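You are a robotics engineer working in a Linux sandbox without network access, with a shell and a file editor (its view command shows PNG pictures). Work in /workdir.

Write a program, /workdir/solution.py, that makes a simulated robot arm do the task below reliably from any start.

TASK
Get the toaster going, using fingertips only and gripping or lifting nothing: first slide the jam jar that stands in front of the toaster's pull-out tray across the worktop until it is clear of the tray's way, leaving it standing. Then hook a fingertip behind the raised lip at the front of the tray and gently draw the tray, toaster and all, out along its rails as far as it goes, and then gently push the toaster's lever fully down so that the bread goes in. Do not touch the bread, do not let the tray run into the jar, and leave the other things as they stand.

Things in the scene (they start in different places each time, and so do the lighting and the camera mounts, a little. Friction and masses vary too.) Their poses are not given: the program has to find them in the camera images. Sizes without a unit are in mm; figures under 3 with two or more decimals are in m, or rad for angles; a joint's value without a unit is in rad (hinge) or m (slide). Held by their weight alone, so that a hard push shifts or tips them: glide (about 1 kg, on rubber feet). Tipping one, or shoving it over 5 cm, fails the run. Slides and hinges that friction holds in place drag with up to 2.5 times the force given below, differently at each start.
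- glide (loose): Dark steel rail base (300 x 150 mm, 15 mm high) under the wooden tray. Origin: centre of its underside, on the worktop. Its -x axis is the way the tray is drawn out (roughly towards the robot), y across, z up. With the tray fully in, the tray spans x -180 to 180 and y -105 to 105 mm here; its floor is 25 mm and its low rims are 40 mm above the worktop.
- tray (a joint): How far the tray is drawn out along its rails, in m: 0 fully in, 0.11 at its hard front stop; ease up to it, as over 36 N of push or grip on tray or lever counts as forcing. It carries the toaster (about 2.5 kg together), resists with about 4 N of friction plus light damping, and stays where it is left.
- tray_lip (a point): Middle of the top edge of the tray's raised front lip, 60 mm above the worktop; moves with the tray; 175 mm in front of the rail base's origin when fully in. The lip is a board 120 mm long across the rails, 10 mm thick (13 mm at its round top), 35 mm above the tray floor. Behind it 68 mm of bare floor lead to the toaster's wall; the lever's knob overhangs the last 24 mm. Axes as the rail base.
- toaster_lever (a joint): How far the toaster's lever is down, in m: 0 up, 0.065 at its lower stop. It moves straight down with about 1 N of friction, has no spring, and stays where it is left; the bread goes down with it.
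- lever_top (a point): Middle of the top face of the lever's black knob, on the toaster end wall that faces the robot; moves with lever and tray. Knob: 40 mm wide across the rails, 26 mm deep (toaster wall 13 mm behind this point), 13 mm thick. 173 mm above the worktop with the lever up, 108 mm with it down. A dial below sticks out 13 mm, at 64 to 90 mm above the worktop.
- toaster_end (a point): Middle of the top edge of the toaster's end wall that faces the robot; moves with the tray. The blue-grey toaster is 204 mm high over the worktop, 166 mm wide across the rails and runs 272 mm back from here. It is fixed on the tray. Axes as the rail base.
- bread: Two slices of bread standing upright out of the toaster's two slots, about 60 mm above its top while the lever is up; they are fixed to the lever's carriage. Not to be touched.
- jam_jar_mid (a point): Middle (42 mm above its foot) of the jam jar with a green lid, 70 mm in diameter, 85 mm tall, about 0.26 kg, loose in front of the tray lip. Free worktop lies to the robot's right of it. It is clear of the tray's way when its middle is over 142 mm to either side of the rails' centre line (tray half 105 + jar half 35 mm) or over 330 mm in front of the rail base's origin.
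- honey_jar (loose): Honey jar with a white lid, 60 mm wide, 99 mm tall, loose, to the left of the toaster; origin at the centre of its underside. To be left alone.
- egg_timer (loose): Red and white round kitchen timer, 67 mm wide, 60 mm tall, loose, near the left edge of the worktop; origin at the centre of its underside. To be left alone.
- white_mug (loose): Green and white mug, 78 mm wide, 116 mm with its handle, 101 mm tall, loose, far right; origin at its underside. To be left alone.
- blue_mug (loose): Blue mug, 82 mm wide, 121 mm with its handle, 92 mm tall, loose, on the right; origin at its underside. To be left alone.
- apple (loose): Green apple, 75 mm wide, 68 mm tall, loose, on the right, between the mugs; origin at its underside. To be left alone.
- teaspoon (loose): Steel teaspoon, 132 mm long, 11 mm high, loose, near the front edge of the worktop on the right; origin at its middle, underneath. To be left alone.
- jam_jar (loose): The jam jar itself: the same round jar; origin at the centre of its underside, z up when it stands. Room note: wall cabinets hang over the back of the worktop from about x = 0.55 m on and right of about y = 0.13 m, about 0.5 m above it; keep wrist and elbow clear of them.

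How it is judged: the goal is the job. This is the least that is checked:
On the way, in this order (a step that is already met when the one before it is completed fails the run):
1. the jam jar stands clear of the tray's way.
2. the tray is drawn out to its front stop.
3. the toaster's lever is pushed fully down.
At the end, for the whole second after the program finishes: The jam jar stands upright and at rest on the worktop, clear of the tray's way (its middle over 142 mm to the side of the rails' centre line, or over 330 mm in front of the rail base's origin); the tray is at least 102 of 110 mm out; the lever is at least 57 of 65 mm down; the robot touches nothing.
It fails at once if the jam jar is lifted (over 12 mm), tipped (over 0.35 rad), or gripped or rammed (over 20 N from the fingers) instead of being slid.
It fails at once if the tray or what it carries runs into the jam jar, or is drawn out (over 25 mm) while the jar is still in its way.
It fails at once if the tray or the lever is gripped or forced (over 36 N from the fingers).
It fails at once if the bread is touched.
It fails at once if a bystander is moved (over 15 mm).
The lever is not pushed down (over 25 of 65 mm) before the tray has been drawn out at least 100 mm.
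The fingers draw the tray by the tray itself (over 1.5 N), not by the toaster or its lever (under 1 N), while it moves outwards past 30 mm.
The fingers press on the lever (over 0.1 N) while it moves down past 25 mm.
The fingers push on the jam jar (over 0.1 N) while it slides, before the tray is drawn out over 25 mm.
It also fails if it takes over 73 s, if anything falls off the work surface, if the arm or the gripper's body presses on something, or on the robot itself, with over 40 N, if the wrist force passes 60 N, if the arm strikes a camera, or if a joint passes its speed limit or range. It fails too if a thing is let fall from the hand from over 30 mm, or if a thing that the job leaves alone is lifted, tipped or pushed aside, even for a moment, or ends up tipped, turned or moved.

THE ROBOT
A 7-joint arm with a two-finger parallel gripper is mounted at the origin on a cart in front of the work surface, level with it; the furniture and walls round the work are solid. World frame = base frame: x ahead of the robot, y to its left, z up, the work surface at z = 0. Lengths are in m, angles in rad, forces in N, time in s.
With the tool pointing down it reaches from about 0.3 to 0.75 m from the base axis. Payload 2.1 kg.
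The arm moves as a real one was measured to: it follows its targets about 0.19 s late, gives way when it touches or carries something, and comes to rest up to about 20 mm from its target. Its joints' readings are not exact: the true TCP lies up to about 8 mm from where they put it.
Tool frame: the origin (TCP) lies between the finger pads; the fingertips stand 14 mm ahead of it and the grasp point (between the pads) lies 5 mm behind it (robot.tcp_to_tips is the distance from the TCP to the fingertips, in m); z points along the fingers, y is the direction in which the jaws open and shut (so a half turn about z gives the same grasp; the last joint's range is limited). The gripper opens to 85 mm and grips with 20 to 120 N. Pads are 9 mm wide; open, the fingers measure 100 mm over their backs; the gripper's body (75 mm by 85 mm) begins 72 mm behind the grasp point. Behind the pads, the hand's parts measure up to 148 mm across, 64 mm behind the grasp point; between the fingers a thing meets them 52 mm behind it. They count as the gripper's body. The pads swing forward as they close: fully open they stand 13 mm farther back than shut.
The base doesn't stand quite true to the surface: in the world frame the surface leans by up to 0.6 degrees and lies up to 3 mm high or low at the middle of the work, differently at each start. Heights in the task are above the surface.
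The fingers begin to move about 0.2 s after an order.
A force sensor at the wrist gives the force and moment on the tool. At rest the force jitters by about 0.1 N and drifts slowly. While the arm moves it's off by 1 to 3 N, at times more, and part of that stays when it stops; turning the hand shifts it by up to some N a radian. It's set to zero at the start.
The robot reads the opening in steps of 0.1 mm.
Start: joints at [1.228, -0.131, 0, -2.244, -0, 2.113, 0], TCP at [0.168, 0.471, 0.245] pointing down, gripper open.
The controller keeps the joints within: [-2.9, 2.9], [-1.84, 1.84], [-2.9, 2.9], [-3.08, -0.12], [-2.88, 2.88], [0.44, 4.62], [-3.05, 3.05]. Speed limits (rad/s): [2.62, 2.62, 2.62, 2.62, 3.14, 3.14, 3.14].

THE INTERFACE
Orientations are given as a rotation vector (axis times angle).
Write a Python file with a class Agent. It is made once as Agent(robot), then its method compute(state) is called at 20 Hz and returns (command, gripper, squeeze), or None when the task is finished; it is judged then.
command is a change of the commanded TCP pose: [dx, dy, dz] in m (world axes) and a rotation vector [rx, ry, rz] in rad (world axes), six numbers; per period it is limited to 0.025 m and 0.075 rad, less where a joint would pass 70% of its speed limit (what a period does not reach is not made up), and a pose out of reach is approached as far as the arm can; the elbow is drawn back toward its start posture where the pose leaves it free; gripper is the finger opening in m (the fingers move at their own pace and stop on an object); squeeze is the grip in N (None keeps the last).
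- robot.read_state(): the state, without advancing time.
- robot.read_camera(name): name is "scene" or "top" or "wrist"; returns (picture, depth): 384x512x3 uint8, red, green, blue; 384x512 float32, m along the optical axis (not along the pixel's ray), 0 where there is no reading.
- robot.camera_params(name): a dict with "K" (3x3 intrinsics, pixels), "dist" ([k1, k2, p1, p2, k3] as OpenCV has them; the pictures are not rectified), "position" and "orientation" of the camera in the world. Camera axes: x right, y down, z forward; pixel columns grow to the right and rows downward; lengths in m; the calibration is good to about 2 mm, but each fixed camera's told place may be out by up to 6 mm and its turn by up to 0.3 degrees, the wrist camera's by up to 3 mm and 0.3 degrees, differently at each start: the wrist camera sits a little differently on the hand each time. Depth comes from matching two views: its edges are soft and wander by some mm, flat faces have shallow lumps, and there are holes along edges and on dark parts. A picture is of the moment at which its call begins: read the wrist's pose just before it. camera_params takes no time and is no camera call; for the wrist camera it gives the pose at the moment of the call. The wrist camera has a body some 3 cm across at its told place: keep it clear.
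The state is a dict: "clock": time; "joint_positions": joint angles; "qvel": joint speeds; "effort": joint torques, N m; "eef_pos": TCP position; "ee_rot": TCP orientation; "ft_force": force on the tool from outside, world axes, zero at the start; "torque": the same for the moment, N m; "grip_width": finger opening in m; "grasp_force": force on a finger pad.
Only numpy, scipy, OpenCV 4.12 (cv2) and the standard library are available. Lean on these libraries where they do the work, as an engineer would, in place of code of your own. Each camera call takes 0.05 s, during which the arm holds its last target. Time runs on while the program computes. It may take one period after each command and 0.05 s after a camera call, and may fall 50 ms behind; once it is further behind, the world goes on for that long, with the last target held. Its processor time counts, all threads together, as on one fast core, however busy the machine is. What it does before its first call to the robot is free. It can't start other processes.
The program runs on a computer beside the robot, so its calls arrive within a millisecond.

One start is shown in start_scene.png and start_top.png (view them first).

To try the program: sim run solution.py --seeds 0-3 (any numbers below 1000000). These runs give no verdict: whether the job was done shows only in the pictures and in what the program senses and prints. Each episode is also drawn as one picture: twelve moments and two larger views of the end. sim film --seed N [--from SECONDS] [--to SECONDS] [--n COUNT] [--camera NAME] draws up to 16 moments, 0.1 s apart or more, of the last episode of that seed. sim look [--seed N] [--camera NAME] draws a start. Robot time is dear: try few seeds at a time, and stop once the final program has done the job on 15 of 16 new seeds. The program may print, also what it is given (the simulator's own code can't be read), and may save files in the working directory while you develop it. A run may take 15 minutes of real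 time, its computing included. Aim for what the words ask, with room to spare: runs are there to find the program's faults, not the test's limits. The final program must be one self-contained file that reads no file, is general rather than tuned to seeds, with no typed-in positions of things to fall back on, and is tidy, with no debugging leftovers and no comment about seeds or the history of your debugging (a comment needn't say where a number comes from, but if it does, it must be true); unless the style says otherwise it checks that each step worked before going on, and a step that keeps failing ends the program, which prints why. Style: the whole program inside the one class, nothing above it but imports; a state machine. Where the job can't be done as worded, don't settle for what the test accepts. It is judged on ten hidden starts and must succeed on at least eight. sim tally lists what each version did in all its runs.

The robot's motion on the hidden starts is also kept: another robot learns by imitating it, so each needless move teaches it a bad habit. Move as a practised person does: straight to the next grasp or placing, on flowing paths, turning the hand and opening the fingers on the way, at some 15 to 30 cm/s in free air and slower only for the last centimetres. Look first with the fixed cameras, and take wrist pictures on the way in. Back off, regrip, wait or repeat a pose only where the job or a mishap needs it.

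View /workdir/start_scene.png

View /workdir/start_top.png

```bash
cd /workdir; ls -la; sim --help; sim run --help; sim look --help; sim film --help; nproc; python3 -V
```

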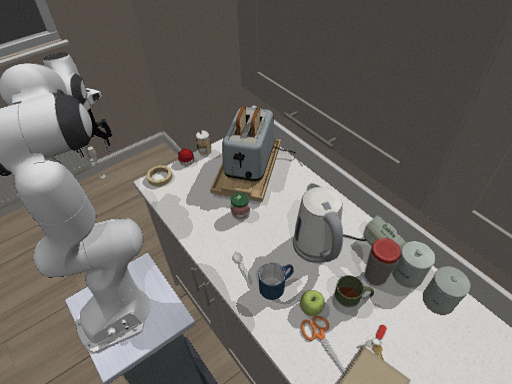

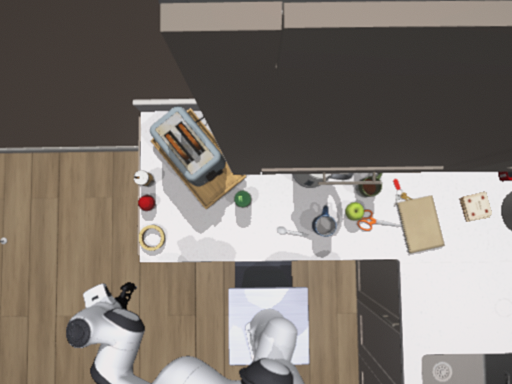

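```text
total 568
drwxr-xr-x  3 agent agent   4096 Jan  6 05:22 .
drwxr-xr-x 23 root  root    4096 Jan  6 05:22 ..
drwxr-xr-x  2 agent agent   4096 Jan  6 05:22 pics
-rw-r--r--  1 agent agent 336961 Jan  1  1970 start_scene.png
-rw-r--r--  1 agent agent 225423 Jan  1  1970 start_top.png
usage: sim [-h] {run,look,film,tally} ...

positional arguments:
  {run,look,film,tally}

options:
  -h, --help            show this help message and exit
usage: sim run [-h] [--seeds SEEDS] [--film] program

positional arguments:
  program

options:
  -h, --help     show this help message and exit
  --seeds SEEDS
  --film
usage: sim look [-h] [--seed SEED] [--camera CAMERA]

options:
  -h, --help       show this help message and exit
  --seed SEED
  --camera CAMERA
usage: sim film [-h] [--seed SEED] [--from START] [--to STOP] [--n N]
                [--camera CAMERA]

options:
  -h, --help       show this help message and exit
  --seed SEED
  --from START
  --to STOP
  --n N
  --camera CAMERA
4
Python 3.13.15
```

```bash
cd /workdir; mkdir -p dev; cat > dev/grab.py <<'E'
import numpy as np, pickle, time, os
class Agent:
    def __init__(s, robot):
        s.r=robot
    def compute(s, st):
        d={'st':st}
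        for n in ('scene','top','wrist'):
            d[n]=(s.r.camera_params(n),)+tuple(s.r.read_camera(n))
        k=0
        while os.path.exists(f'/workdir/dev/g{k}.pkl'): k+=1
        pickle.dump(d,open(f'/workdir/dev/g{k}.pkl','wb'))
        print(k,st,[a for a in dir(s.r) if a[0]!='_'],s.r.tcp_to_tips)
        for n in ('scene','top','wrist'): print(n,d[n][0])
        return None
E
sim run dev/grab.py --seeds 0; ls pics dev; python3 -c "import matplotlib; print('mpl')"
```

```text
seed 0: ran (1.45 s)
  peaks (forces smoothed over 0.04 s; joint_speed as a share of its limit): {'wrist_N': 0.04, 'joint_speed': 0.0}
  printed:
    0 {'clock': 0.0, 'joint_positions': array([ 1.22799484e+00, -1.27162120e-01,  9.52779371e-06, -2.24345521e+00,
           -9.46017777e-09,  2.11274572e+00,  9.43481649e-06]), 'qvel': array([-2.27516073e-03, -1.38524988e-03, -1.82637546e-03, -5.83811586e-04,
            1.19388121e-03,  3.58280467e-03,  7.11714601e-05]), 'effort': array([-5.61596528e-02, -2.69630861e+01, -1.97282019e-01,  2.33973369e+01,
            6.76729415e-01,  2.46632874e+00, -2.32754818e-02]), 'eef_pos': array([0.16799988, 0.47074397, 0.2434659 ]), 'ee_rot': array([ 2.56611138,  1.80881518, -0.00455035]), 'ft_force': array([0., 0., 0.]), 'torque': array([-0.00179746, -0.00116266, -0.00270366]), 'grasp_force': 0.0, 'grip_width': 0.085442} ['MotionError', 'camera_params', 'read_camera', 'read_state', 'tcp_to_tips'] 0.014
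    scene {'K': array([[372.97557524,   0.        , 256.45390354],
           [  0.        , 372.97557524, 196.93460179],
           [  0.        ,   0.        ,   1.        ]]), 'dist': array([-0.04895683,  0.        ,  0.        ,  0.        ,  0.        ]), 'position': array([ 0.01368102, -0.69876624,  1.07217475]), 'orientation': array([-2.27537099,  0.76403532, -0.26815883])}
    top {'K': array([[360.73508217,   0.        , 252.26340213],
           [  0.        , 360.73508217, 192.65325185],
           [  0.        ,   0.        ,   1.        ]]), 'dist': array([-0.0159736,  0.       ,  0.       ,  0.       ,  0.       ]), 'position': array([0.46651016, 0.0487801 , 1.45396359]), 'orientation': array([-2.19177284,  2.18615577, -0.06117325])}
    wrist {'K': array([[428.09010885,   0.        , 255.33739154],
           [  0.        , 428.09010885, 193.3141014 ],
           [  0.        ,   0.        ,   1.        ]]), 'dist': array([-0.06741021,  0.        ,  0.        ,  0.        ,  0.        ]), 'position': array([0.13722573, 0.40079607, 0.40060612]), 'orientation': array([0.52262905, 3.02419043, 0.40984125])}
1 run
dev:
g0.pkl
grab.py

pics:
Traceback (most recent call last):
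  File "<string>", line 1, in <module>
    import matplotlib; print('mpl')
    ^^^^^^^^^^^^^^^^^
ModuleNotFoundError: No module named 'matplotlib'
```

```bash
cd /workdir; sim run dev/grab.py --seeds 1-7 | grep -E "seed|position'" | cut -c1-250; ls pics dev; cat > dev/view.py <<'E'
import pickle,cv2,numpy as np,sys
for cam in ('scene','top','wrist'):
    ims=[pickle.load(open(f'dev/g{k}.pkl','rb'))[cam][1][:,:,::-1] for k in range(8)]
    ims.append(ims[0]*0)
    cv2.imwrite(f'dev/{cam}.png',np.vstack([np.hstack(ims[i:i+3]) for i in (0,3,6)]))
E
python3 dev/view.py
```

```text
seed 1: ran (1.45 s)
           [  0.        ,   0.        ,   1.        ]]), 'dist': array([-0.04895683,  0.        ,  0.        ,  0.        ,  0.        ]), 'position': array([ 0.03859651, -0.67381205,  1.08057168]), 'orientation': array([-2.28551332,  0.74977645, -0.
           [  0.        ,   0.        ,   1.        ]]), 'dist': array([-0.0159736,  0.       ,  0.       ,  0.       ,  0.       ]), 'position': array([0.47801526, 0.04697445, 1.4471023 ]), 'orientation': array([-2.18974106,  2.23212204, -0.03779382
           [  0.        ,   0.        ,   1.        ]]), 'dist': array([-0.06741021,  0.        ,  0.        ,  0.        ,  0.        ]), 'position': array([0.13722444, 0.40079825, 0.40059891]), 'orientation': array([0.52261724, 3.02419834, 0.409823
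seed 2: ran (1.45 s)
           [  0.        ,   0.        ,   1.        ]]), 'dist': array([-0.04895683,  0.        ,  0.        ,  0.        ,  0.        ]), 'position': array([ 0.00692976, -0.70057197,  1.07545815]), 'orientation': array([-2.28818629,  0.73462164, -0.
           [  0.        ,   0.        ,   1.        ]]), 'dist': array([-0.0159736,  0.       ,  0.       ,  0.       ,  0.       ]), 'position': array([0.4497107 , 0.02842204, 1.47480435]), 'orientation': array([-2.15333532,  2.21838647, -0.05321358
           [  0.        ,   0.        ,   1.        ]]), 'dist': array([-0.06741021,  0.        ,  0.        ,  0.        ,  0.        ]), 'position': array([0.13723048, 0.40079279, 0.40060399]), 'orientation': array([0.52262883, 3.02418974, 0.409844
seed 3: ran (1.45 s)
           [  0.        ,   0.        ,   1.        ]]), 'dist': array([-0.04895683,  0.        ,  0.        ,  0.        ,  0.        ]), 'position': array([ 0.00764877, -0.68452454,  1.07672668]), 'orientation': array([-2.29805408,  0.68307214, -0.
           [  0.        ,   0.        ,   1.        ]]), 'dist': array([-0.0159736,  0.       ,  0.       ,  0.       ,  0.       ]), 'position': array([0.4529737 , 0.03400201, 1.46739164]), 'orientation': array([-2.17772934,  2.20542087, -0.0521996 
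           [  0.        ,   0.        ,   1.        ]]), 'dist': array([-0.06741021,  0.        ,  0.        ,  0.        ,  0.        ]), 'position': array([0.1372272 , 0.40079461, 0.40060612]), 'orientation': array([0.52262912, 3.02419012, 0.409842
seed 4: ran (1.45 s)
           [  0.        ,   0.        ,   1.        ]]), 'dist': array([-0.04895683,  0.        ,  0.        ,  0.        ,  0.        ]), 'position': array([ 0.03134806, -0.6686577 ,  1.10502878]), 'orientation': array([-2.31433947,  0.75161741, -0.
           [  0.        ,   0.        ,   1.        ]]), 'dist': array([-0.0159736,  0.       ,  0.       ,  0.       ,  0.       ]), 'position': array([0.47671023, 0.04693732, 1.44665457]), 'orientation': array([-2.16108841,  2.23283614, -0.07247773
           [  0.        ,   0.        ,   1.        ]]), 'dist': array([-0.06741021,  0.        ,  0.        ,  0.        ,  0.        ]), 'position': array([0.13722735, 0.4007978 , 0.40059863]), 'orientation': array([0.5226299 , 3.02419543, 0.409821
seed 5: ran (1.45 s)
           [  0.        ,   0.        ,   1.        ]]), 'dist': array([-0.04895683,  0.        ,  0.        ,  0.        ,  0.        ]), 'position': array([ 0.02059411, -0.67433289,  1.06789546]), 'orientation': array([-2.25643893,  0.76898982, -0.
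           [  0.        ,   0.        ,   1.        ]]), 'dist': array([-0.0159736,  0.       ,  0.       ,  0.       ,  0.       ]), 'position': array([0.44291855, 0.03191665, 1.4724668 ]), 'orientation': array([-2.16209507,  2.20595739, -0.06857464
           [  0.        ,   0.        ,   1.        ]]), 'dist': array([-0.06741021,  0.        ,  0.        ,  0.        ,  0.        ]), 'position': array([0.1372295 , 0.40079285, 0.40060557]), 'orientation': array([0.52262874, 3.02418911, 0.409846
seed 6: ran (1.45 s)
           [  0.        ,   0.        ,   1.        ]]), 'dist': array([-0.04895683,  0.        ,  0.        ,  0.        ,  0.        ]), 'position': array([ 0.03907498, -0.66683044,  1.10358537]), 'orientation': array([-2.28849522,  0.76764974, -0.
           [  0.        ,   0.        ,   1.        ]]), 'dist': array([-0.0159736,  0.       ,  0.       ,  0.       ,  0.       ]), 'position': array([0.46094287, 0.023283  , 1.47717203]), 'orientation': array([-2.2201579 ,  2.16806889, -0.04660798
           [  0.        ,   0.        ,   1.        ]]), 'dist': array([-0.06741021,  0.        ,  0.        ,  0.        ,  0.        ]), 'position': array([0.13722479, 0.4007973 , 0.40060107]), 'orientation': array([0.52261986, 3.02419611, 0.409828
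seed 7: ran (1.45 s)
           [  0.        ,   0.        ,   1.        ]]), 'dist': array([-0.04895683,  0.        ,  0.        ,  0.        ,  0.        ]), 'position': array([-0.00543554, -0.69478442,  1.0634189 ]), 'orientation': array([-2.2462815 ,  0.78076741, -0.
           [  0.        ,   0.        ,   1.        ]]), 'dist': array([-0.0159736,  0.       ,  0.       ,  0.       ,  0.       ]), 'position': array([0.46058795, 0.04338145, 1.44459027]), 'orientation': array([-2.18985653,  2.22401928, -0.07229608
           [  0.        ,   0.        ,   1.        ]]), 'dist': array([-0.06741021,  0.        ,  0.        ,  0.        ,  0.        ]), 'position': array([0.13722722, 0.40079419, 0.40060797]), 'orientation': array([0.52262911, 3.0241887 , 0.409847
dev:
g0.pkl
g1.pkl
g2.pkl
g3.pkl
g4.pkl
g5.pkl
g6.pkl
g7.pkl
grab.py

pics:
```

View /workdir/dev/scene.png

View /workdir/dev/top.png

View /workdir/dev/wrist.png

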